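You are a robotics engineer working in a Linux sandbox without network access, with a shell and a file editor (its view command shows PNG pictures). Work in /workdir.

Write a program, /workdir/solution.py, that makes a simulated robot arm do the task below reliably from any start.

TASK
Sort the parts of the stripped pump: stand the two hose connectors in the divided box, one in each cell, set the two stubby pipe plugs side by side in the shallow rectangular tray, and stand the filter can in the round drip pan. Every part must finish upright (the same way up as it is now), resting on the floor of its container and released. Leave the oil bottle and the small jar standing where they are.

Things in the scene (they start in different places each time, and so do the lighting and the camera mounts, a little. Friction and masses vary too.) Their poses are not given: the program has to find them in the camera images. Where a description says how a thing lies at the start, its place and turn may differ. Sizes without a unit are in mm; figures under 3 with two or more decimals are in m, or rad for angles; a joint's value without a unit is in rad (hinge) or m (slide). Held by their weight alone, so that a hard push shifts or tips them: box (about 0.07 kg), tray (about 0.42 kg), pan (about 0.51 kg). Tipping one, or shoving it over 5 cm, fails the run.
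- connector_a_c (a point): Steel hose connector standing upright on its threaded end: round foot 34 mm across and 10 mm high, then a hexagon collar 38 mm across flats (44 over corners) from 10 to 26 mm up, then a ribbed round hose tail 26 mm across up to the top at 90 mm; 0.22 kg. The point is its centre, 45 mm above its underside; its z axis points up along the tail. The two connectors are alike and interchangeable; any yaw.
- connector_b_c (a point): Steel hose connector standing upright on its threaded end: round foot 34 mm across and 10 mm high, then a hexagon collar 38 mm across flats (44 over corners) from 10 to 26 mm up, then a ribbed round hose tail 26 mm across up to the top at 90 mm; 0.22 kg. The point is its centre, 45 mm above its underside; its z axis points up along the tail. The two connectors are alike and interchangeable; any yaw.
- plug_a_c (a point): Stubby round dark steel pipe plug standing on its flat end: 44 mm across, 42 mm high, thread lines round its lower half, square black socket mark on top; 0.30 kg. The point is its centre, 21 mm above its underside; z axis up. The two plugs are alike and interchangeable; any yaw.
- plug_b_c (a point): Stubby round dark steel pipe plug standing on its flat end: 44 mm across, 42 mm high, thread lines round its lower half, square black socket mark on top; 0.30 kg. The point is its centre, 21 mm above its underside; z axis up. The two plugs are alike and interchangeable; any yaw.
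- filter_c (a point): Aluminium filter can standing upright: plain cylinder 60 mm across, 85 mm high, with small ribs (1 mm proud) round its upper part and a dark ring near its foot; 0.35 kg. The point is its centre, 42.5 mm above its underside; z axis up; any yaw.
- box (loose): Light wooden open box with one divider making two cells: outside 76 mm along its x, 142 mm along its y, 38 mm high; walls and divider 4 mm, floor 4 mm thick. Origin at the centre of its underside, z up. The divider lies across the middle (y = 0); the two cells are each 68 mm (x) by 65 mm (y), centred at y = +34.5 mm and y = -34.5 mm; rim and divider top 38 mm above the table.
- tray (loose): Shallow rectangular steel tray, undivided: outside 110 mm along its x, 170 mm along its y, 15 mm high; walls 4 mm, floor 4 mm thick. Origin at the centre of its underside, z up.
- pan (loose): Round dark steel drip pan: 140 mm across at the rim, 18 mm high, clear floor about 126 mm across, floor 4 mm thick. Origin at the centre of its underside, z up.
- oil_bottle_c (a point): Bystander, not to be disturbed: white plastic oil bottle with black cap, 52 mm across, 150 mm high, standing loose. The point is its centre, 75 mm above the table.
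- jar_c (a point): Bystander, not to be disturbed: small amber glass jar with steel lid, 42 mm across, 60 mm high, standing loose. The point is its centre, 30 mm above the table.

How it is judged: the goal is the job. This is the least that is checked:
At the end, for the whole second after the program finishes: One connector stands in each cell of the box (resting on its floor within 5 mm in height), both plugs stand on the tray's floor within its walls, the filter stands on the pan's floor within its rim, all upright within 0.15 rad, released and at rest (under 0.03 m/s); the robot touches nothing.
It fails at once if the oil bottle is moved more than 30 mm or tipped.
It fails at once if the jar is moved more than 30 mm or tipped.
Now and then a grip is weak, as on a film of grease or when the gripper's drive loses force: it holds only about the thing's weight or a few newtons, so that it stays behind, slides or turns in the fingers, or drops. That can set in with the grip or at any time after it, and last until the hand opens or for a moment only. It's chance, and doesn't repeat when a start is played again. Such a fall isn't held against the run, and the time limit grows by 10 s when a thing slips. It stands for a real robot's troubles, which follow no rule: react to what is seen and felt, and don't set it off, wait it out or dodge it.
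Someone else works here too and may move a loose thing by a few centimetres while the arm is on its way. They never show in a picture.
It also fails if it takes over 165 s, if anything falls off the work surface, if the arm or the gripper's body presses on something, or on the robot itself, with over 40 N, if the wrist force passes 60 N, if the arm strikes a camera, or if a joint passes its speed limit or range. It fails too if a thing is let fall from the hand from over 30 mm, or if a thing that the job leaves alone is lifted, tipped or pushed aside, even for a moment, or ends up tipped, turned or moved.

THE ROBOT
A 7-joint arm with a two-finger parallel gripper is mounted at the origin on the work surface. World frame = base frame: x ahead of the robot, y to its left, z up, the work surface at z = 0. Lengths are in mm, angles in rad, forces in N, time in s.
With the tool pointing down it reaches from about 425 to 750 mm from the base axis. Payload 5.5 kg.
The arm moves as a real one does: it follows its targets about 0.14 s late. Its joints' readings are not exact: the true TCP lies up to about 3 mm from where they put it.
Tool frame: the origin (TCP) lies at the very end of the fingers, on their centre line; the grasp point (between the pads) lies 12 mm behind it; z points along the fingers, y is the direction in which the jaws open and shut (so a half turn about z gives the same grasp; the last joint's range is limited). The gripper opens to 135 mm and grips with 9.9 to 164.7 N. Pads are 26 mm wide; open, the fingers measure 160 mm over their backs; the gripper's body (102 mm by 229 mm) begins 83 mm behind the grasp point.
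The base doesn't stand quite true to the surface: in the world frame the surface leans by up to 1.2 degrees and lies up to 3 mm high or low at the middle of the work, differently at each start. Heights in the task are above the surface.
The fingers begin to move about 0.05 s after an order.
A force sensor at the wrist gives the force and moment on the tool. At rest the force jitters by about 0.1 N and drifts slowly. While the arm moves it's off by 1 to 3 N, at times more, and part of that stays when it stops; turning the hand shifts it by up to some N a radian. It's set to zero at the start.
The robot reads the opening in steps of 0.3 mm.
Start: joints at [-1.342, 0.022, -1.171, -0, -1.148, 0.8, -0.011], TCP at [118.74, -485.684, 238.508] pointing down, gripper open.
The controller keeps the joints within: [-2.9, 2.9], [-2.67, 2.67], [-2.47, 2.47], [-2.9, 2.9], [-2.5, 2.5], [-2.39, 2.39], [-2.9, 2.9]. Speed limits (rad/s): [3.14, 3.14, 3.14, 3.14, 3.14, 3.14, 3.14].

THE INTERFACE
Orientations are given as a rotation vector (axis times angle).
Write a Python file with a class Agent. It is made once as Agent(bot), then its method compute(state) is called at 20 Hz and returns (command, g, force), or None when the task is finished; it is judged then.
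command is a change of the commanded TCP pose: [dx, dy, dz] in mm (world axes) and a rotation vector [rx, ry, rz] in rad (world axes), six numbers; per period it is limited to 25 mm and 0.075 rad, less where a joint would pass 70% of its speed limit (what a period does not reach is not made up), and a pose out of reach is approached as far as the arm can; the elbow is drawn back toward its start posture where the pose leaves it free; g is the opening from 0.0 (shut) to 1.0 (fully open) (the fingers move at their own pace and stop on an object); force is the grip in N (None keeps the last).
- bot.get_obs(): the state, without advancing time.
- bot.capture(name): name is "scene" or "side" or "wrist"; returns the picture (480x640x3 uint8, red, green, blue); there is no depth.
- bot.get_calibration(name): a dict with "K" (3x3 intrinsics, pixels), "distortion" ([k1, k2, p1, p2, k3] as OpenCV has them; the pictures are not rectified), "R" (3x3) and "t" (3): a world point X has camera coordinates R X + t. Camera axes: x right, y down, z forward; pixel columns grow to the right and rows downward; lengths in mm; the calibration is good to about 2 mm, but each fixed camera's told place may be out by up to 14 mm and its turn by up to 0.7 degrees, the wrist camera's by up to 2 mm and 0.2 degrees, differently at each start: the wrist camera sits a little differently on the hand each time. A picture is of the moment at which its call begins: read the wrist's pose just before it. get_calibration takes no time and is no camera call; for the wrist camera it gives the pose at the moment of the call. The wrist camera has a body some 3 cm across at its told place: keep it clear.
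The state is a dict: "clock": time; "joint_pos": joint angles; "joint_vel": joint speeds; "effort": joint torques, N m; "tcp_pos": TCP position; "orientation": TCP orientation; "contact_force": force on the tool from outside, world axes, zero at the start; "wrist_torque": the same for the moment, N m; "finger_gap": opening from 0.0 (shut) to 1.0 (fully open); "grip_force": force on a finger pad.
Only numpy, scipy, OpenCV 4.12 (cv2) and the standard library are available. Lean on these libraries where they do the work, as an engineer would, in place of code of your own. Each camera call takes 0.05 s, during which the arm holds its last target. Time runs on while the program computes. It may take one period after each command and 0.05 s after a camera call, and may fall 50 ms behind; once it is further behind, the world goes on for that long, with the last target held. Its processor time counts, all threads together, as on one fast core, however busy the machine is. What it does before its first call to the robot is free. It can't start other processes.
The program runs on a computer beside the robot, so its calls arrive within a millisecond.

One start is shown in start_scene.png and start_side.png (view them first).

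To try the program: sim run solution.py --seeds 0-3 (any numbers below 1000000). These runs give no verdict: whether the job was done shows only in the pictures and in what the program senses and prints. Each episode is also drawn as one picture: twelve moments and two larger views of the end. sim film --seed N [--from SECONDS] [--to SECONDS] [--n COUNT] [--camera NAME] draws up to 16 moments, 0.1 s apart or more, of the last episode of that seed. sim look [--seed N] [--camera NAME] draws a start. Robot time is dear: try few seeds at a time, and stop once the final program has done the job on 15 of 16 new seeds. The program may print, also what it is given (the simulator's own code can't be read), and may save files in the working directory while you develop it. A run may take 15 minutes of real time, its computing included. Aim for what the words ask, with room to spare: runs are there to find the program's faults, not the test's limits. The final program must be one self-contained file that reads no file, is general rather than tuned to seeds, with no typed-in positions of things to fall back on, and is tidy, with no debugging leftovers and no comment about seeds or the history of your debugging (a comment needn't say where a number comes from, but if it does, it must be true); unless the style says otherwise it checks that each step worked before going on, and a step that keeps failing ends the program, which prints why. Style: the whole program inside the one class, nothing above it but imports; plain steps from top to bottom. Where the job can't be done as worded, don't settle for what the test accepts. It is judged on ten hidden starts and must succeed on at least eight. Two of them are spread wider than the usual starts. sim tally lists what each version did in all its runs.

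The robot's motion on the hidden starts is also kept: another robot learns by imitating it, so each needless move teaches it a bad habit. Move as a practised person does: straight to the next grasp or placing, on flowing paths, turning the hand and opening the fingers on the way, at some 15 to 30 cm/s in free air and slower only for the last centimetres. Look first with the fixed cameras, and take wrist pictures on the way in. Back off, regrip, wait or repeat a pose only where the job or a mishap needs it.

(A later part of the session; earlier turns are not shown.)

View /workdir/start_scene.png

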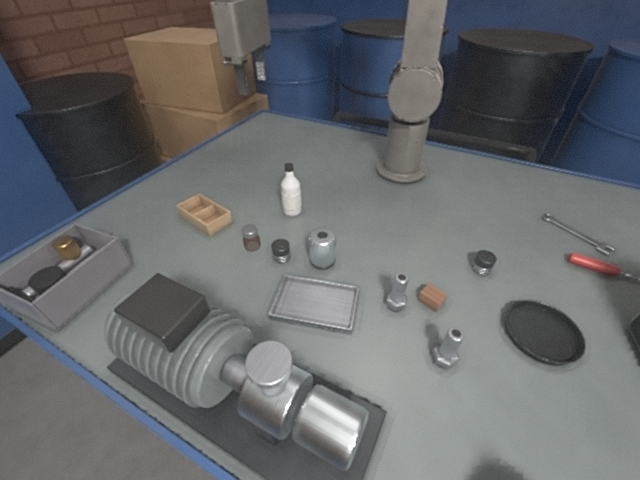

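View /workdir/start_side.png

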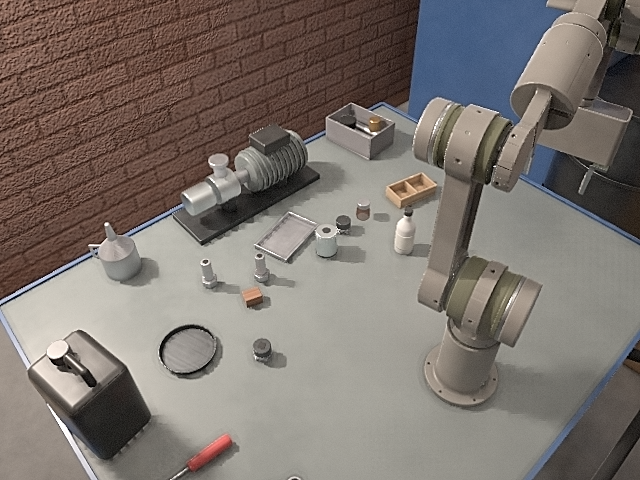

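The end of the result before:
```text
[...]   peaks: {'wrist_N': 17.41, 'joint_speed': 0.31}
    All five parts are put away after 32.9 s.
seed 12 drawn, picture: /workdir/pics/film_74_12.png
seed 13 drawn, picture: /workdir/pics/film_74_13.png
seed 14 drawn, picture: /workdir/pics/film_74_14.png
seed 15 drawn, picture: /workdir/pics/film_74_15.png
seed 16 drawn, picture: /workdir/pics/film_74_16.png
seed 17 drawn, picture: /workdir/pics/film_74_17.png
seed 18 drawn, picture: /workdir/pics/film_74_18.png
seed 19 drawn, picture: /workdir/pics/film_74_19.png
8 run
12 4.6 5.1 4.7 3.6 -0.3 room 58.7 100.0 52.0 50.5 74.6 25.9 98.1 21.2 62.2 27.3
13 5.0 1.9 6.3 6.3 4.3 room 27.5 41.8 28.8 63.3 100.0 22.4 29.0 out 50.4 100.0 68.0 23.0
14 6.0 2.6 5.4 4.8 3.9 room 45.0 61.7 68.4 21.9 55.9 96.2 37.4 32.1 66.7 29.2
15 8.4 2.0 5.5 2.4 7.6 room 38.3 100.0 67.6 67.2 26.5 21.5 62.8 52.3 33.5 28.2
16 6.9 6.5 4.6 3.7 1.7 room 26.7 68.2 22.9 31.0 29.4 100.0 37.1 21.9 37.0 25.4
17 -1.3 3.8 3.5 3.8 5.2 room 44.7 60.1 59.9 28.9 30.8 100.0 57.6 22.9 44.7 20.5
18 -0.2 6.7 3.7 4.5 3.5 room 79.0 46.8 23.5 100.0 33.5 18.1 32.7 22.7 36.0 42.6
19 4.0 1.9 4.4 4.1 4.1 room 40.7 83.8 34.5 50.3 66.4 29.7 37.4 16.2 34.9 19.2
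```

```bash
cd /workdir; python3 dev/show.py s 13 22 24.2 | cut -c1-110; python3 dev/show.py n 13 21 26; cat > dev/ends.py <<'E'
import pickle,sys,cv2,numpy as np
I=[]
for s in sys.argv[1:]:
    P=pickle.load(open(f'/workdir/logs/s{s}.pk','rb'))['pics']; im=cv2.resize(P[-2]['img'][130:410,120:640,::-1],None,fx=1.8,fy=1.8,interpolation=2); cv2.putText(im,s,(5,30),0,1,(0,255,255),2); I.append(im)
I+=[I[0]*0]*(len(I)%2); cv2.imwrite('/workdir/m0.png',np.vstack([np.hstack(I[i:i+2]) for i in range(0,len(I),2)]))
E
python3 dev/ends.py $(seq 12 19); python3 dev/show.py g 12; for s in $(seq 12 19); do python3 dev/show.py n $s | grep -c False; done;  python3 dev/show.py n 18 3 8 | grep -e conn -e ARR;
```

View /workdir/m0.png

View /workdir/m.png

```text
22.0 [ 598.4 -202.5   76.7] [ 596.8 -203.5   42.8] [1.73, 0.0] [0.9 0.1 2.9] 70.0 0.0 3
22.05 [ 598.3 -203.4   67.7] [ 596.8 -203.5   36.8] [1.73, 0.0] [ 1.4  0.5 -0.1] 70.0 0.0 3
22.1 [ 597.8 -203.8   58.3] [ 596.8 -203.5   31.6] [1.73, 0.0] [ 1.6 -0.5  0. ] 70.0 0.0 2
22.15 [ 597.3 -203.9   49.8] [ 596.8 -203.5   27.3] [1.73, 0.0] [ 0.9 -1.1 -1.2] 70.0 0.0 3
22.2 [ 596.9 -203.9   42.6] [ 596.8 -203.5   23.9] [1.73, 0.0] [ 1.3 -0.5 -1. ] 70.0 0.0 4
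22.25 [ 596.7 -203.9   36.5] [ 596.8 -203.5   21.2] [1.73, 0.0] [ 0.7  0.7 -0.6] 70.0 0.0 3
22.3 [ 596.7 -203.9   31.5] [ 596.8 -203.5   19.2] [1.73, 0.0] [ 0.7 -0.2 -0.4] 70.0 0.0 4
22.35 [ 596.7 -203.9   27.4] [ 596.8 -203.5   17.7] [1.73, 0.0] [ 0.4  0.5 -0.3] 70.0 0.0 4
22.4 [ 596.7 -204.    24.2] [ 596.8 -203.5   16.8] [1.73, 0.0] [ 0.6  0.2 -0. ] 70.0 0.0 4
22.45 [ 596.7 -204.    21.7] [ 596.8 -203.5   16.2] [1.73, 0.0] [ 0.   0.6 -0.1] 70.0 0.0 4
22.5 [ 596.7 -204.    19.8] [ 596.8 -203.5   16.6] [1.73, 0.0] [ 0.3  0.6 -0.3] 70.0 0.0 1
22.55 [ 596.7 -204.1   18.5] [ 596.8 -203.5   17. ] [1.73, 0.0] [ 0.3  0.6 -0.3] 70.0 0.0 1
22.6 [ 596.7 -204.1   17.7] [ 596.8 -203.5   17.4] [1.73, 0.0] [ 0.2  0.3 -0.6] 65.6 0.0 1
22.65 [ 596.7 -204.1   17.5] [ 596.8 -203.5   17.8] [1.73, 0.0] [ 0.2  0.  -0.7] 57.5 0.0 1
22.7 [ 596.7 -204.1   17.5] [ 596.8 -203.5   18.2] [1.73, 0.0] [ 0.4  0.4 -0.1] 48.1 0.0 1
22.75 [ 596.7 -204.2   17.5] [ 596.8 -203.5   18.2] [1.73, 0.0] [-1.3  1.9 -2. ] 43.6 28.0 1
22.8 [ 596.7 -204.2   17.5] [ 595.1 -205.6   20.8] [1.73, 0.0] [ 0.8  0.7 -0.7] 43.6 28.0 5
22.85 [ 596.7 -204.2   17.5] [ 591.9 -209.7   26. ] [1.73, 0.0] [ 0.6  0.7 -1.2] 43.6 28.0 4
22.9 [ 596.6 -204.6   17.5] [ 587.1 -215.8   33.8] [1.73, 0.0] [ 1.   1.9 -1.1] 43.6 28.0 5
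22.95 [ 596.  -206.3   17.6] [ 580.7 -224.    43.8] [1.73, 0.0] [ 1.9  2.1 -2.6] 43.6 28.0 5
23.0 [ 594.2 -209.8   19.5] [ 573.  -233.8   52.4] [1.73, 0.0] [ 2.1  2.6 -5.4] 43.6 28.0 5
23.05 [ 590.1 -214.9   24.6] [ 565.3 -243.6   59.6] [1.73, 0.0] [ 2.7  2.7 -4.8] 43.3 28.0 5
23.1 [ 582.9 -221.2   32. ] [ 557.6 -253.5   65.4] [1.73, 0.0] [ 2.7  3.2 -4.3] 43.3 28.0 5
23.15 [ 575.6 -229.4   40.8] [ 549.8 -263.3   69.9] [1.73, 0.0] [2.4 2.8 3.2] 40.6 20.7 5
23.2 [ 569.  -238.9   49.2] [ 543.7 -271.1   77.1] [1.73, 0.0] [0.8 0.6 0.5] 20.5 0.0 1
23.25 [ 562.2 -248.8   56.2] [ 539.2 -276.8   85.2] [1.73, 0.0] [-0.8 -0.2  0.3] 7.1 0.0 1
23.3 [ 555.  -258.2   62.4] [ 536.3 -280.5   91.9] [1.73, 0.0] [-0.9 -0.6 -1.6] 11.6 0.0 1
23.35 [ 548.4 -266.4   69. ] [ 535.  -282.2   97.3] [1.73, 0.0] [ 0.1 -0.7 -1.7] 19.6 0.0 1
23.4 [ 542.9 -273.    76.2] [ 535.  -282.2  101.5] [1.73, 0.0] [-0.3 -0.8 -2.2] 29.1 0.0 0
23.45 [ 539.  -277.7   83.7] [ 535.  -282.2  103. ] [1.73, 0.0] [ 0.1 -2.2 -0.7] 38.9 0.0 1
23.5 [ 536.9 -280.6   90.5] [ 535.  -282.2  103. ] [1.73, 0.0] [-0.2 -1.3  0.7] 48.9 0.0 0
23.55 [ 535.9 -282.1   95.9] [ 541.1 -273.8   92.9] [1.73, 0.0] [-0.1 -0.2  1.6] 59.0 0.0 22
23.65 [ 535.5 -282.9  101.2] [ 553.3 -256.9   85.4] [1.73, 0.0] [0.  0.  1.6] 68.5 0.0 29
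23.75 [ 537.4 -278.9  101. ] [ 557.8 -250.6   82.7] [1.73, 0.0] [ 0.6 -1.7 -0.1] 69.7 0.0 15
23.8 [ 540.3 -273.1   99.4] [ 561.2 -245.9   79.8] [1.73, 0.0] [-1.6 -1.5  0.4] 70.0 0.0 2
23.85 [ 546.5 -265.8   95.9] [ 563.8 -242.3   76.3] [1.73, 0.0] [-0.6 -0.4 -0.7] 70.0 0.0 2
23.9 [ 552.9 -258.4   91.7] [ 565.8 -239.5   73.3] [1.73, 0.0] [-0.6  0.8 -0.2] 70.0 0.0 2
23.95 [ 557.9 -251.7   87.3] [ 567.1 -237.6   71. ] [1.73, 0.0] [ 0.5  1.  -0.2] 70.0 0.0 2
24.0 [ 561.3 -246.5   82.9] [ 568.1 -236.3   69.3] [1.73, 0.0] [ 1.7  0.7 -0. ] 70.0 0.0 3
24.05 [ 563.8 -242.5   78.8] [ 569.3 -235.4   55.5] [1.73, 0.0] [ 1.1  0.8 -1.2] 70.0 0.0 28
24.15 [ 567.1 -237.4   72.5] [ 569.3 -235.4   47.8] [1.73, 0.0] [-0.1  1.2  0.7] 70.0 0.0 12
24.2 [ 568.2 -236.4   68.4] [ 569.4 -235.3   41. ] [1.73, 0.0] [-0.2  0.3  2.2] 70.0 0.0 2
21.45 track 24 plug True 0.78 0.84 0.54 [597.0, -203.3, -0.5]
21.55 track 24 jar True 1.19 0.86 0.67 [538.1, -148.8, -3.3]
21.6 track 24 bottle True 0.93 0.95 0.42 [483.2, -71.8, 0.0]
21.65 track 24 box True 0.81 0.62 0.78 [601.4, 0.2, 0.7]
21.85 track 25 plug True 1.02 1.0 0.67 [596.8, -203.8, -1.4]
21.95 track 25 jar True 1.41 1.0 0.69 [538.2, -147.4, -1.2]
22.5 ARRIVED None room 29.0 q7 1.07 plane [0.3, -1.22, 0.15]
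22.8 TRAVEL tray [ 387. -471.   28.] []
23.2 ARRIVED it slipped out of the fingers room 100.0 q7 1.01 plane [0.3, -1.22, 0.15]
23.55 track 26 plug True 1.07 1.0 0.71 [569.1, -234.4, 0.5]
23.55 TRAVEL plug [ 569. -235.   15.] []
23.65 track 27 plug True 1.03 1.0 0.72 [569.2, -234.4, 0.3]
23.75 track 27 plug True 1.08 1.0 0.64 [388.8, -245.0, 1.4]
24.05 track 28 plug True 1.15 1.0 0.65 [569.4, -235.4, -0.9]
24.15 track 28 jar True 0.96 1.0 0.73 [538.7, -146.7, -1.1]
24.7 ARRIVED None room 50.4 q7 1.01 plane [-0.0, -1.26, 0.19]
25.0 TRAVEL tray [ 387. -471.   27.] []
('box', array([601.5,   0.3,  -0.1]), array([1.2, 2.3]))
('pan', array([596.6, 300.9,   0.8]), array([-2.2,  3.2]))
('plug', array([ 404.1, -408.3,    4.9]), array([1.5, 4.4]))
('plug', array([ 387.4, -473. ,    4.9]), array([0. , 4.4]))
('filter', array([597.8, 303.6,   4.8]), array([0.7, 4.4]))
('bottle', array([483.6, -71.6,   1. ]), array([0.8, 2.5]))
('tray', array([ 393.9, -440.9,    0.9]), array([2.2, 3.4]))
('jar', array([ 538.7, -146.8,    0.2]), array([0.4, 2.5]))
('block', array([541.8, 173.6,   1. ]), None)
('connector', array([599.8,  34.7,   4. ]), array([-1.4,  5.5]))
('connector', array([604.4, -30.8,   3.8]), array([-1. ,  5.6]))
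3
3
3
5
2
3
3
4
3.32 track 2 connector True 1.09 1.0 0.42 [413.5, -220.6, -0.8]
3.72 track 3 connector True 1.29 1.0 0.55 [412.5, -221.6, -1.3]
4.12 track 4 connector True 1.16 1.0 0.56 [410.5, -222.7, 1.9]
4.87 ARRIVED None room 79.0 q7 0.82 plane [1.17, -0.1, -0.57]
7.62 ARRIVED None room 46.8 q7 0.66 plane [2.58, 0.28, -0.28]
('connector', array([579.9,  73.3,   9. ]), array([5.9, 5.4]))
('connector', array([599.9, 134. ,   9.5]), array([3.8, 5.8]))
```

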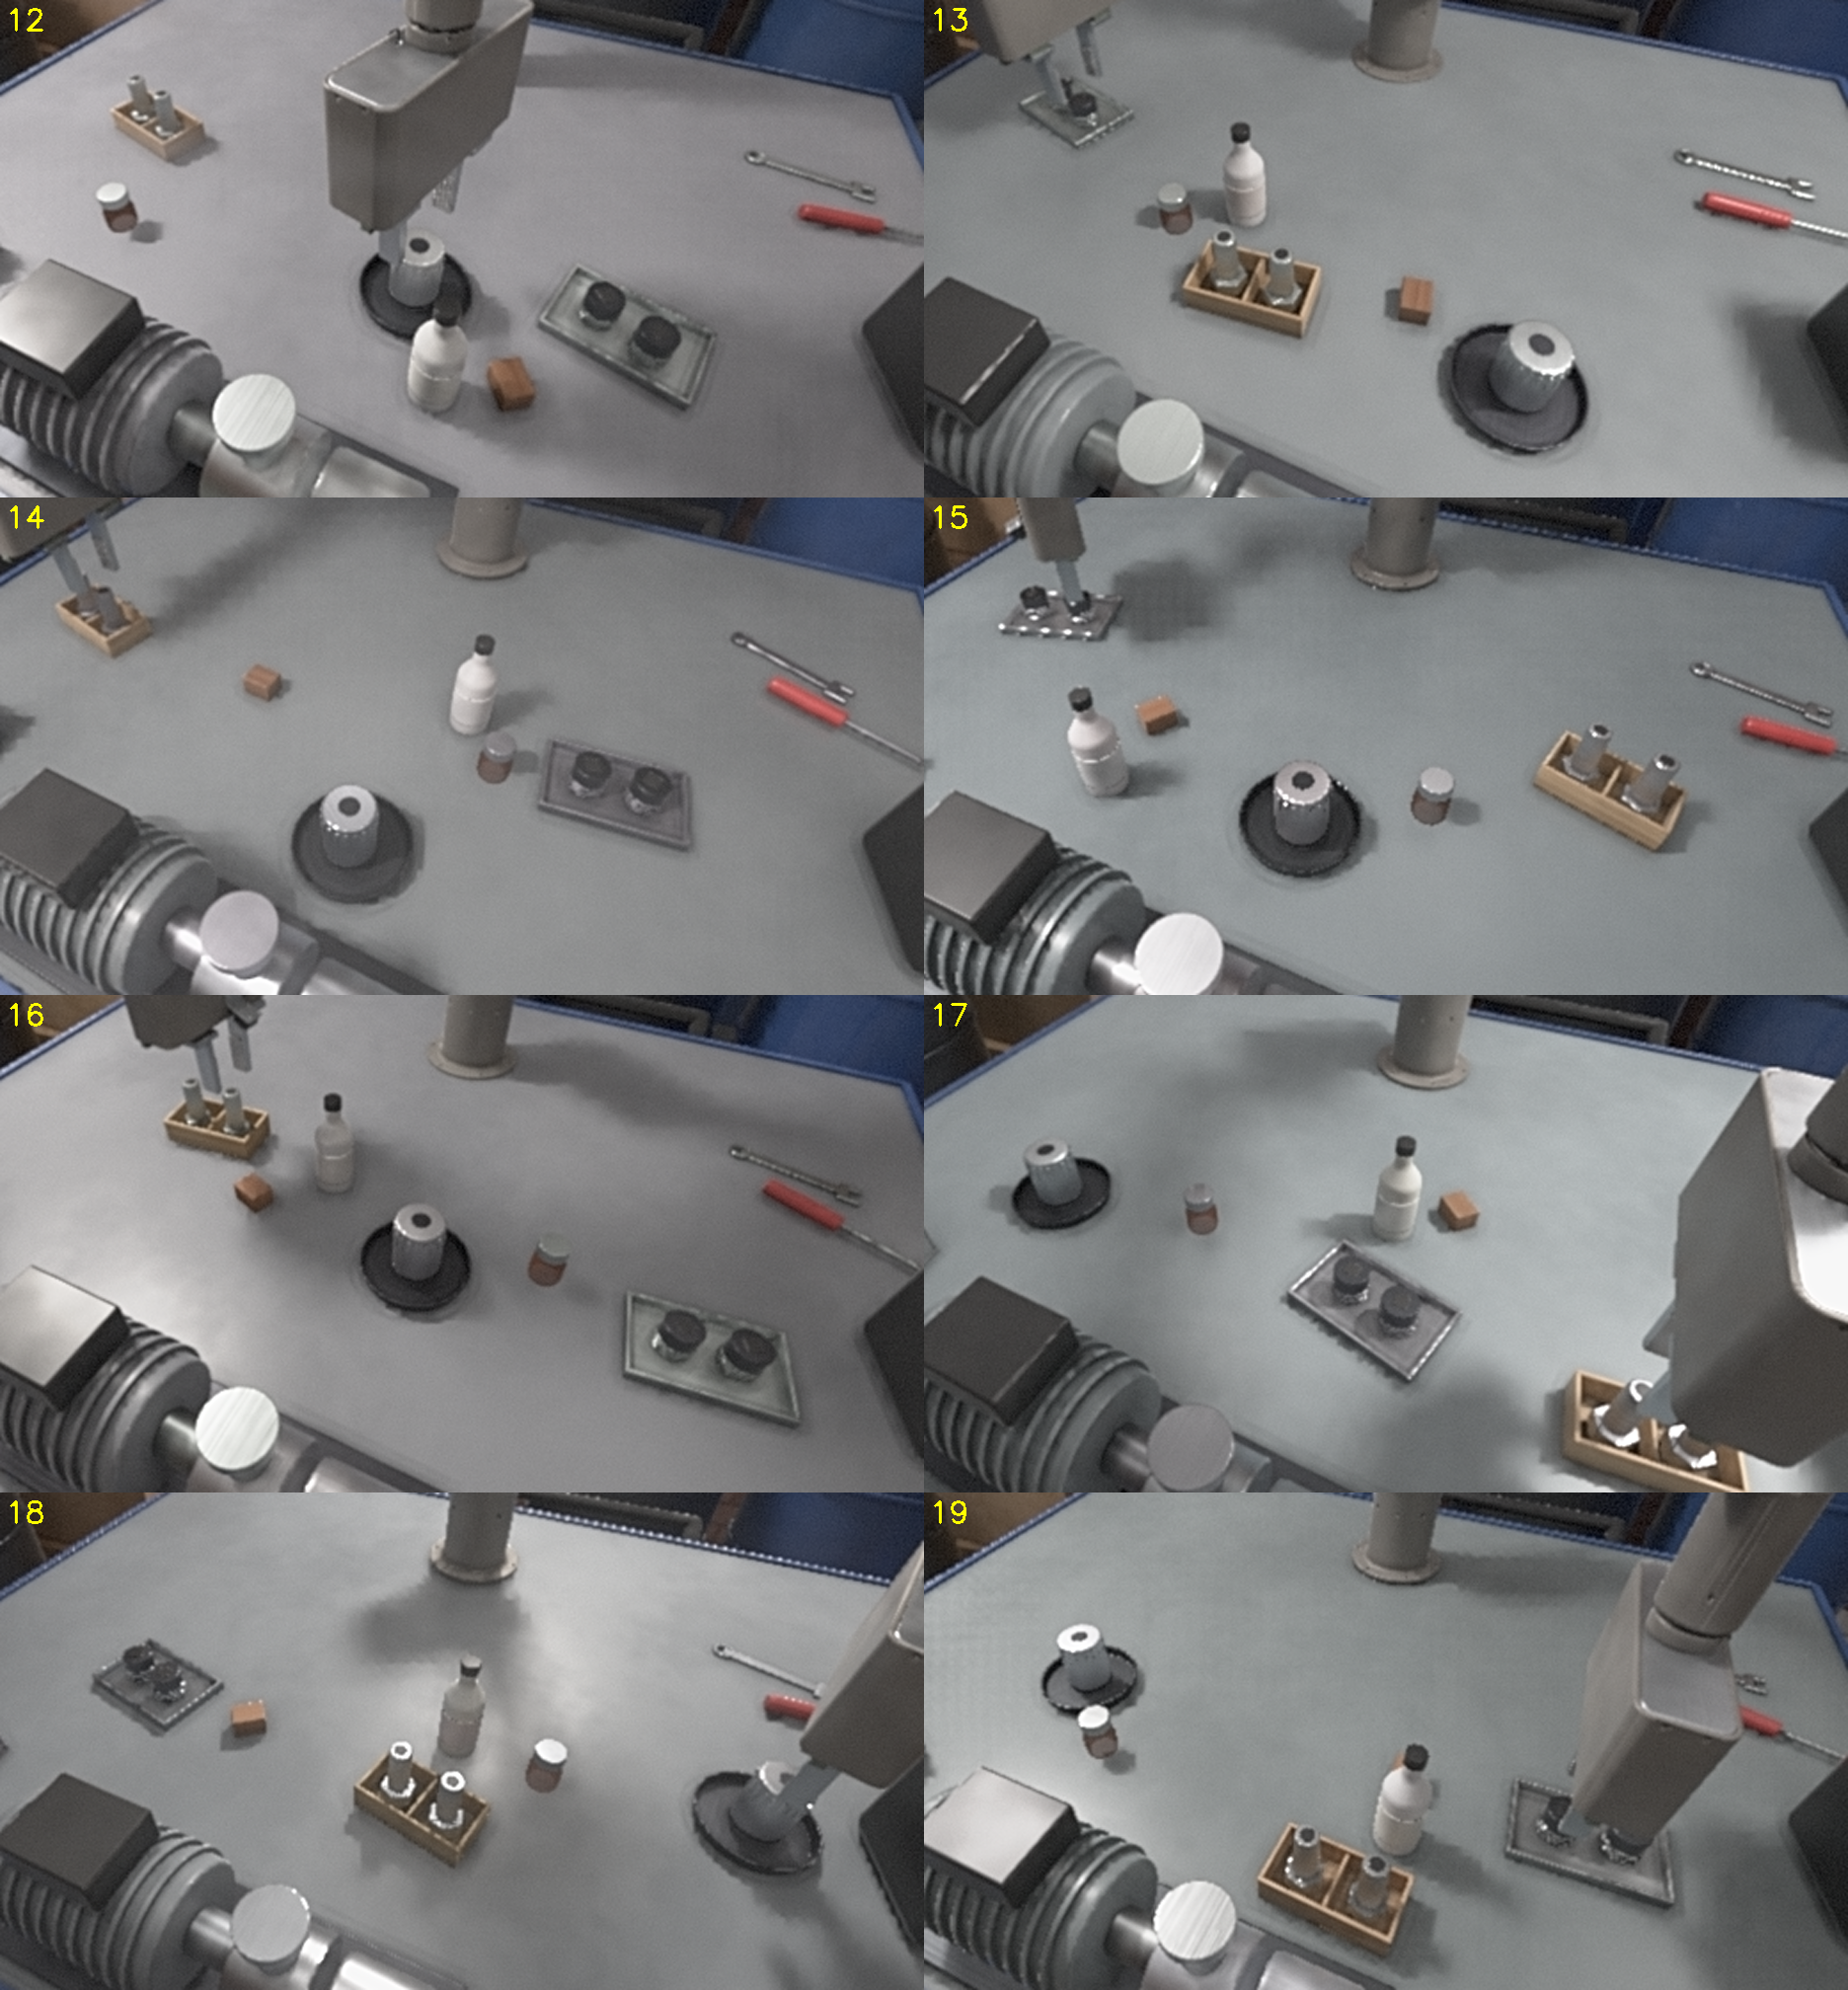

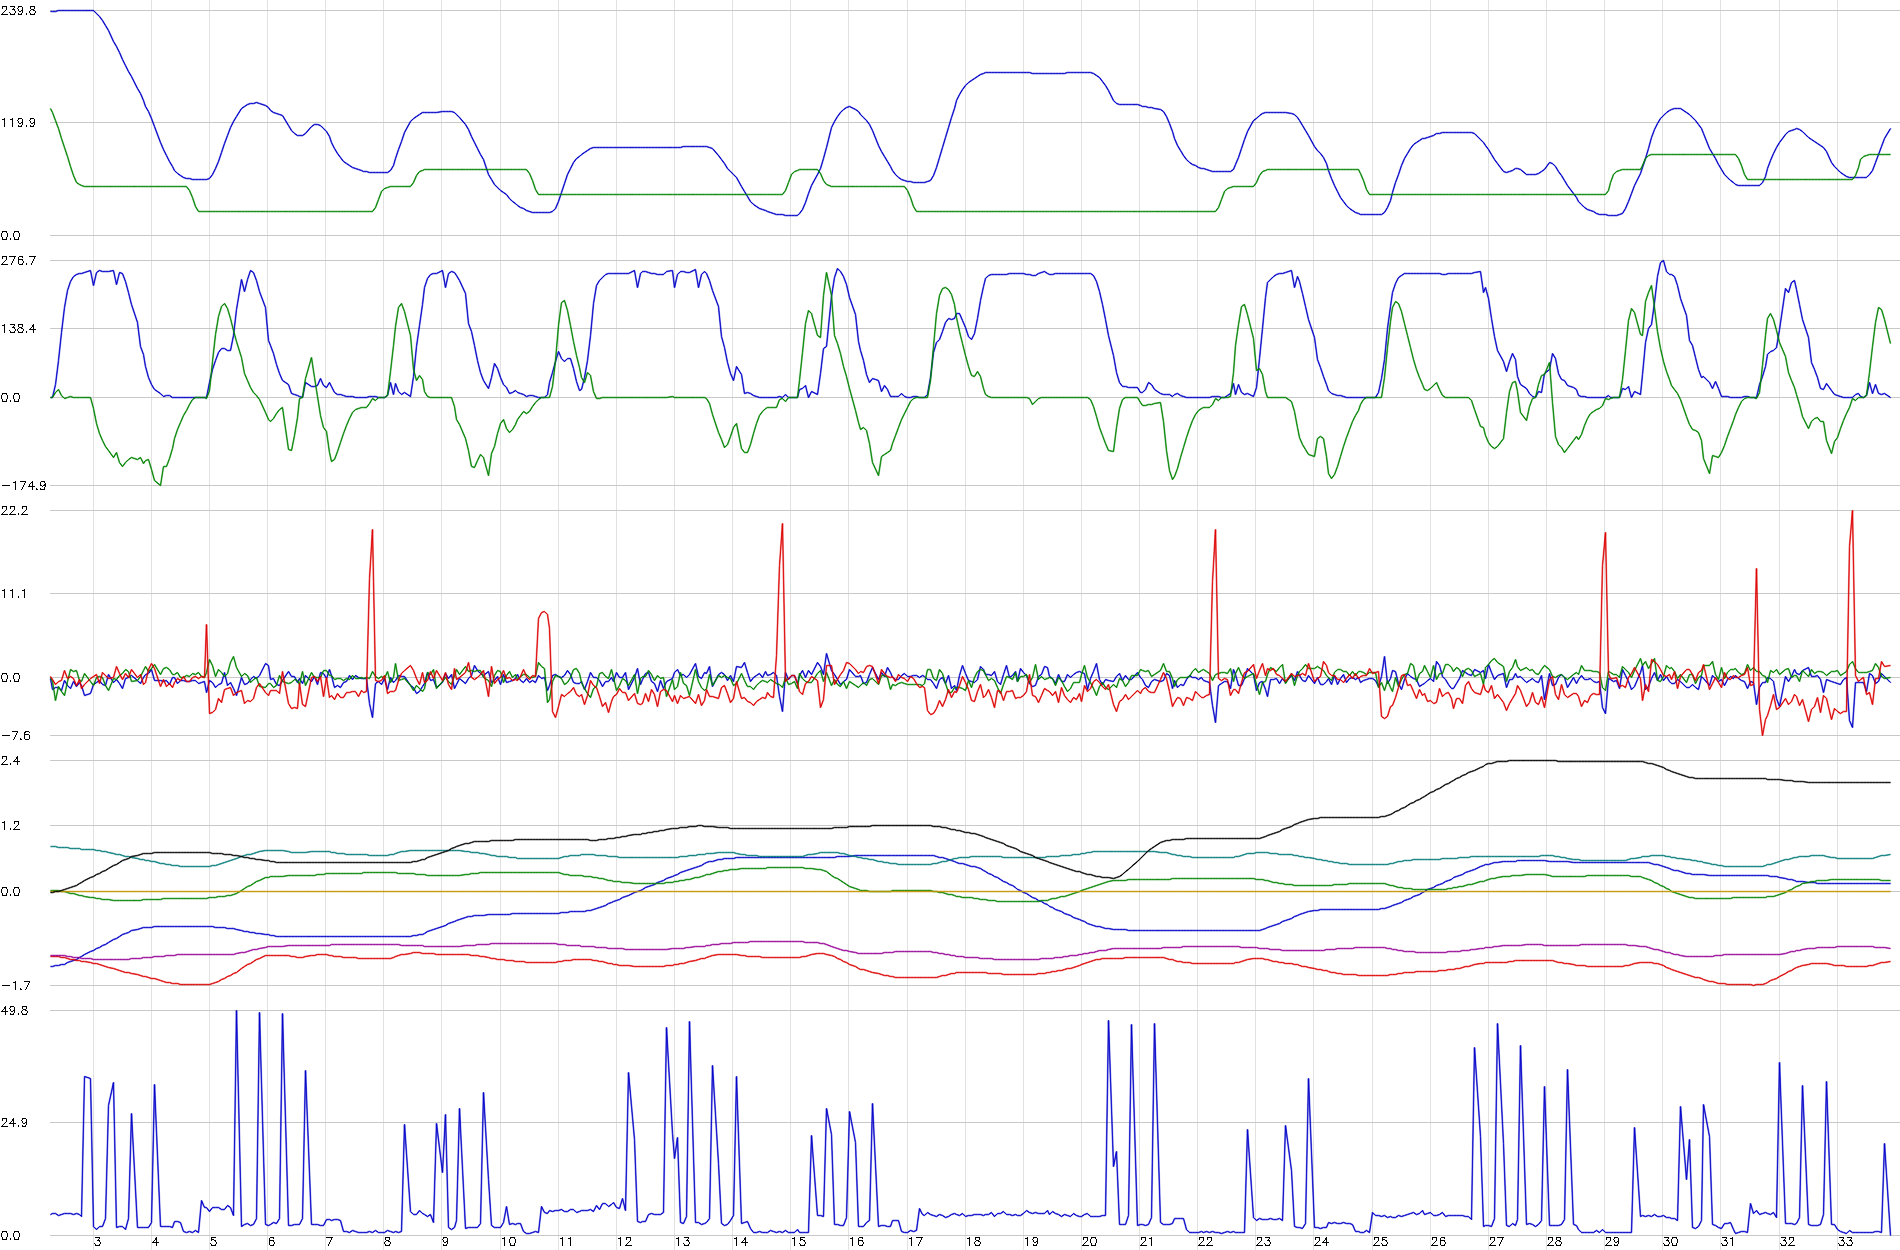

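```bash
cd /workdir; python3 dev/show.py n 12 5 7.6 | grep -e box -e ARR;  python3 dev/show.py n 12 19 22 | grep track; python3 dev/show.py n 12 26 29 | grep -e tray -e ARR; for s in $(seq 12 19); do python3 dev/show.py n $s | grep False; done; python3 dev/show.py p 12 26.5 28.5; cp m.png m0.png;  python3 dev/show.py p 12 5.4 7
```

View /workdir/m0.png

View /workdir/m.png

```text
5.46 track 6 box False 0.19 0.21 0.19 [438.7, -390.2, 3.0]
5.86 track 7 box True 0.51 0.53 0.23 [427.6, -399.1, 3.5]
6.26 track 8 box True 0.84 0.7 0.55 [436.0, -402.7, 6.1]
6.66 track 9 box True 0.83 0.71 0.54 [436.1, -402.8, 6.2]
7.31 ARRIVED None room 100.0 q7 0.53 plane [1.07, -0.08, -1.22]
('box', array([ 435.2, -404.1,    5.2]), array([7. , 2.5]))
20.46 track 23 box True 0.55 0.5 0.59 [436.0, -408.0, -0.7]
20.56 track 23 jar True 1.19 0.88 0.45 [625.9, -315.9, 2.9]
20.61 track 23 plug True 0.81 0.84 0.6 [507.4, -158.5, 3.4]
20.86 track 24 box True 0.74 0.6 0.52 [435.8, -403.3, 7.0]
21.26 track 25 box True 0.5 0.43 0.63 [435.2, -403.2, 7.7]
26.76 track 29 tray True 0.85 0.58 0.67 [510.6, 342.0, 1.2]
27.16 track 30 tray True 1.12 0.51 0.88 [513.9, 354.2, 1.2]
27.56 track 31 tray True 1.27 0.63 0.85 [509.0, 332.9, 1.2]
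27.96 track 32 tray True 1.28 0.63 0.82 [509.0, 332.9, 1.2]
28.36 track 33 tray True 1.45 0.69 0.85 [509.1, 332.9, 1.3]
28.56 ARRIVED None room 21.2 q7 2.34 plane [2.19, 0.25, -1.04]
('tray', array([509.1, 332.4,  -1.3]), array([1.2, 3.1]))
5.46 track 6 box False 0.19 0.21 0.19 [438.7, -390.2, 3.0]
12.21 track 14 tray False 0.0 0.0 0.0 [457.0, 336.0, -4.1]
12.86 track 15 tray False 0.57 0.28 0.83 [510.9, 334.3, -4.0]
2.3 track 2 connector False 0.0 0.0 0.0 [383.5, 19.5, 0.0]
2.95 track 3 connector False 0.0 0.0 0.0 [383.5, 19.5, -0.0]
3.7 track 4 connector False 0.0 0.0 0.0 [383.5, 19.5, -0.1]
5.76 track 6 tray False 0.0 0.0 0.0 [391.0, 324.0, -0.0]
6.41 track 7 tray False 0.06 0.16 0.13 [457.4, 271.8, -0.3]
17.91 track 20 box False 0.14 0.21 0.28 [471.0, -453.8, 3.3]
2.37 track 2 plug False 0.0 0.0 0.0 [364.0, -109.5, 0.0]
3.42 track 3 plug False 0.49 0.56 0.43 [430.6, -127.0, -1.1]
4.62 track 6 plug False 0.6 1.0 0.43 [430.4, -127.6, -5.3]
12.77 track 12 box False 0.0 0.0 0.0 [361.0, 375.0, 5.4]
13.42 track 13 box False 0.0 0.02 0.05 [417.9, 317.6, 4.8]
5.15 track 5 pan False 0.0 0.0 0.0 [479.5, 88.5, 0.0]
11.7 track 13 tray False 0.02 0.01 0.37 [549.0, 376.2, -3.7]
5.27 track 5 box False 0.0 0.0 0.0 [538.0, 393.0, -0.2]
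5.92 track 6 box False 0.0 0.0 0.0 [538.0, 393.0, -0.2]
6.57 track 7 box False 0.04 0.26 0.14 [604.6, 340.9, 0.6]
5.67 track 5 box False 0.01 0.11 0.04 [572.8, 57.6, 0.5]
11.12 track 12 tray False 0.0 0.0 0.0 [481.5, -337.4, 0.7]
26.77 track 30 filter False 0.12 0.11 0.52 [427.7, 325.9, 2.5]
5.51 track 7 tray False 0.0 0.0 0.0 [457.0, 372.0, 0.4]
6.16 track 8 tray False 0.0 0.0 0.0 [457.0, 372.0, 0.4]
6.81 track 9 tray False 0.31 0.22 0.43 [516.3, 370.9, 0.2]
6.96 track 9 bottle False 0.34 0.68 0.28 [597.1, 163.0, 1.3]
```

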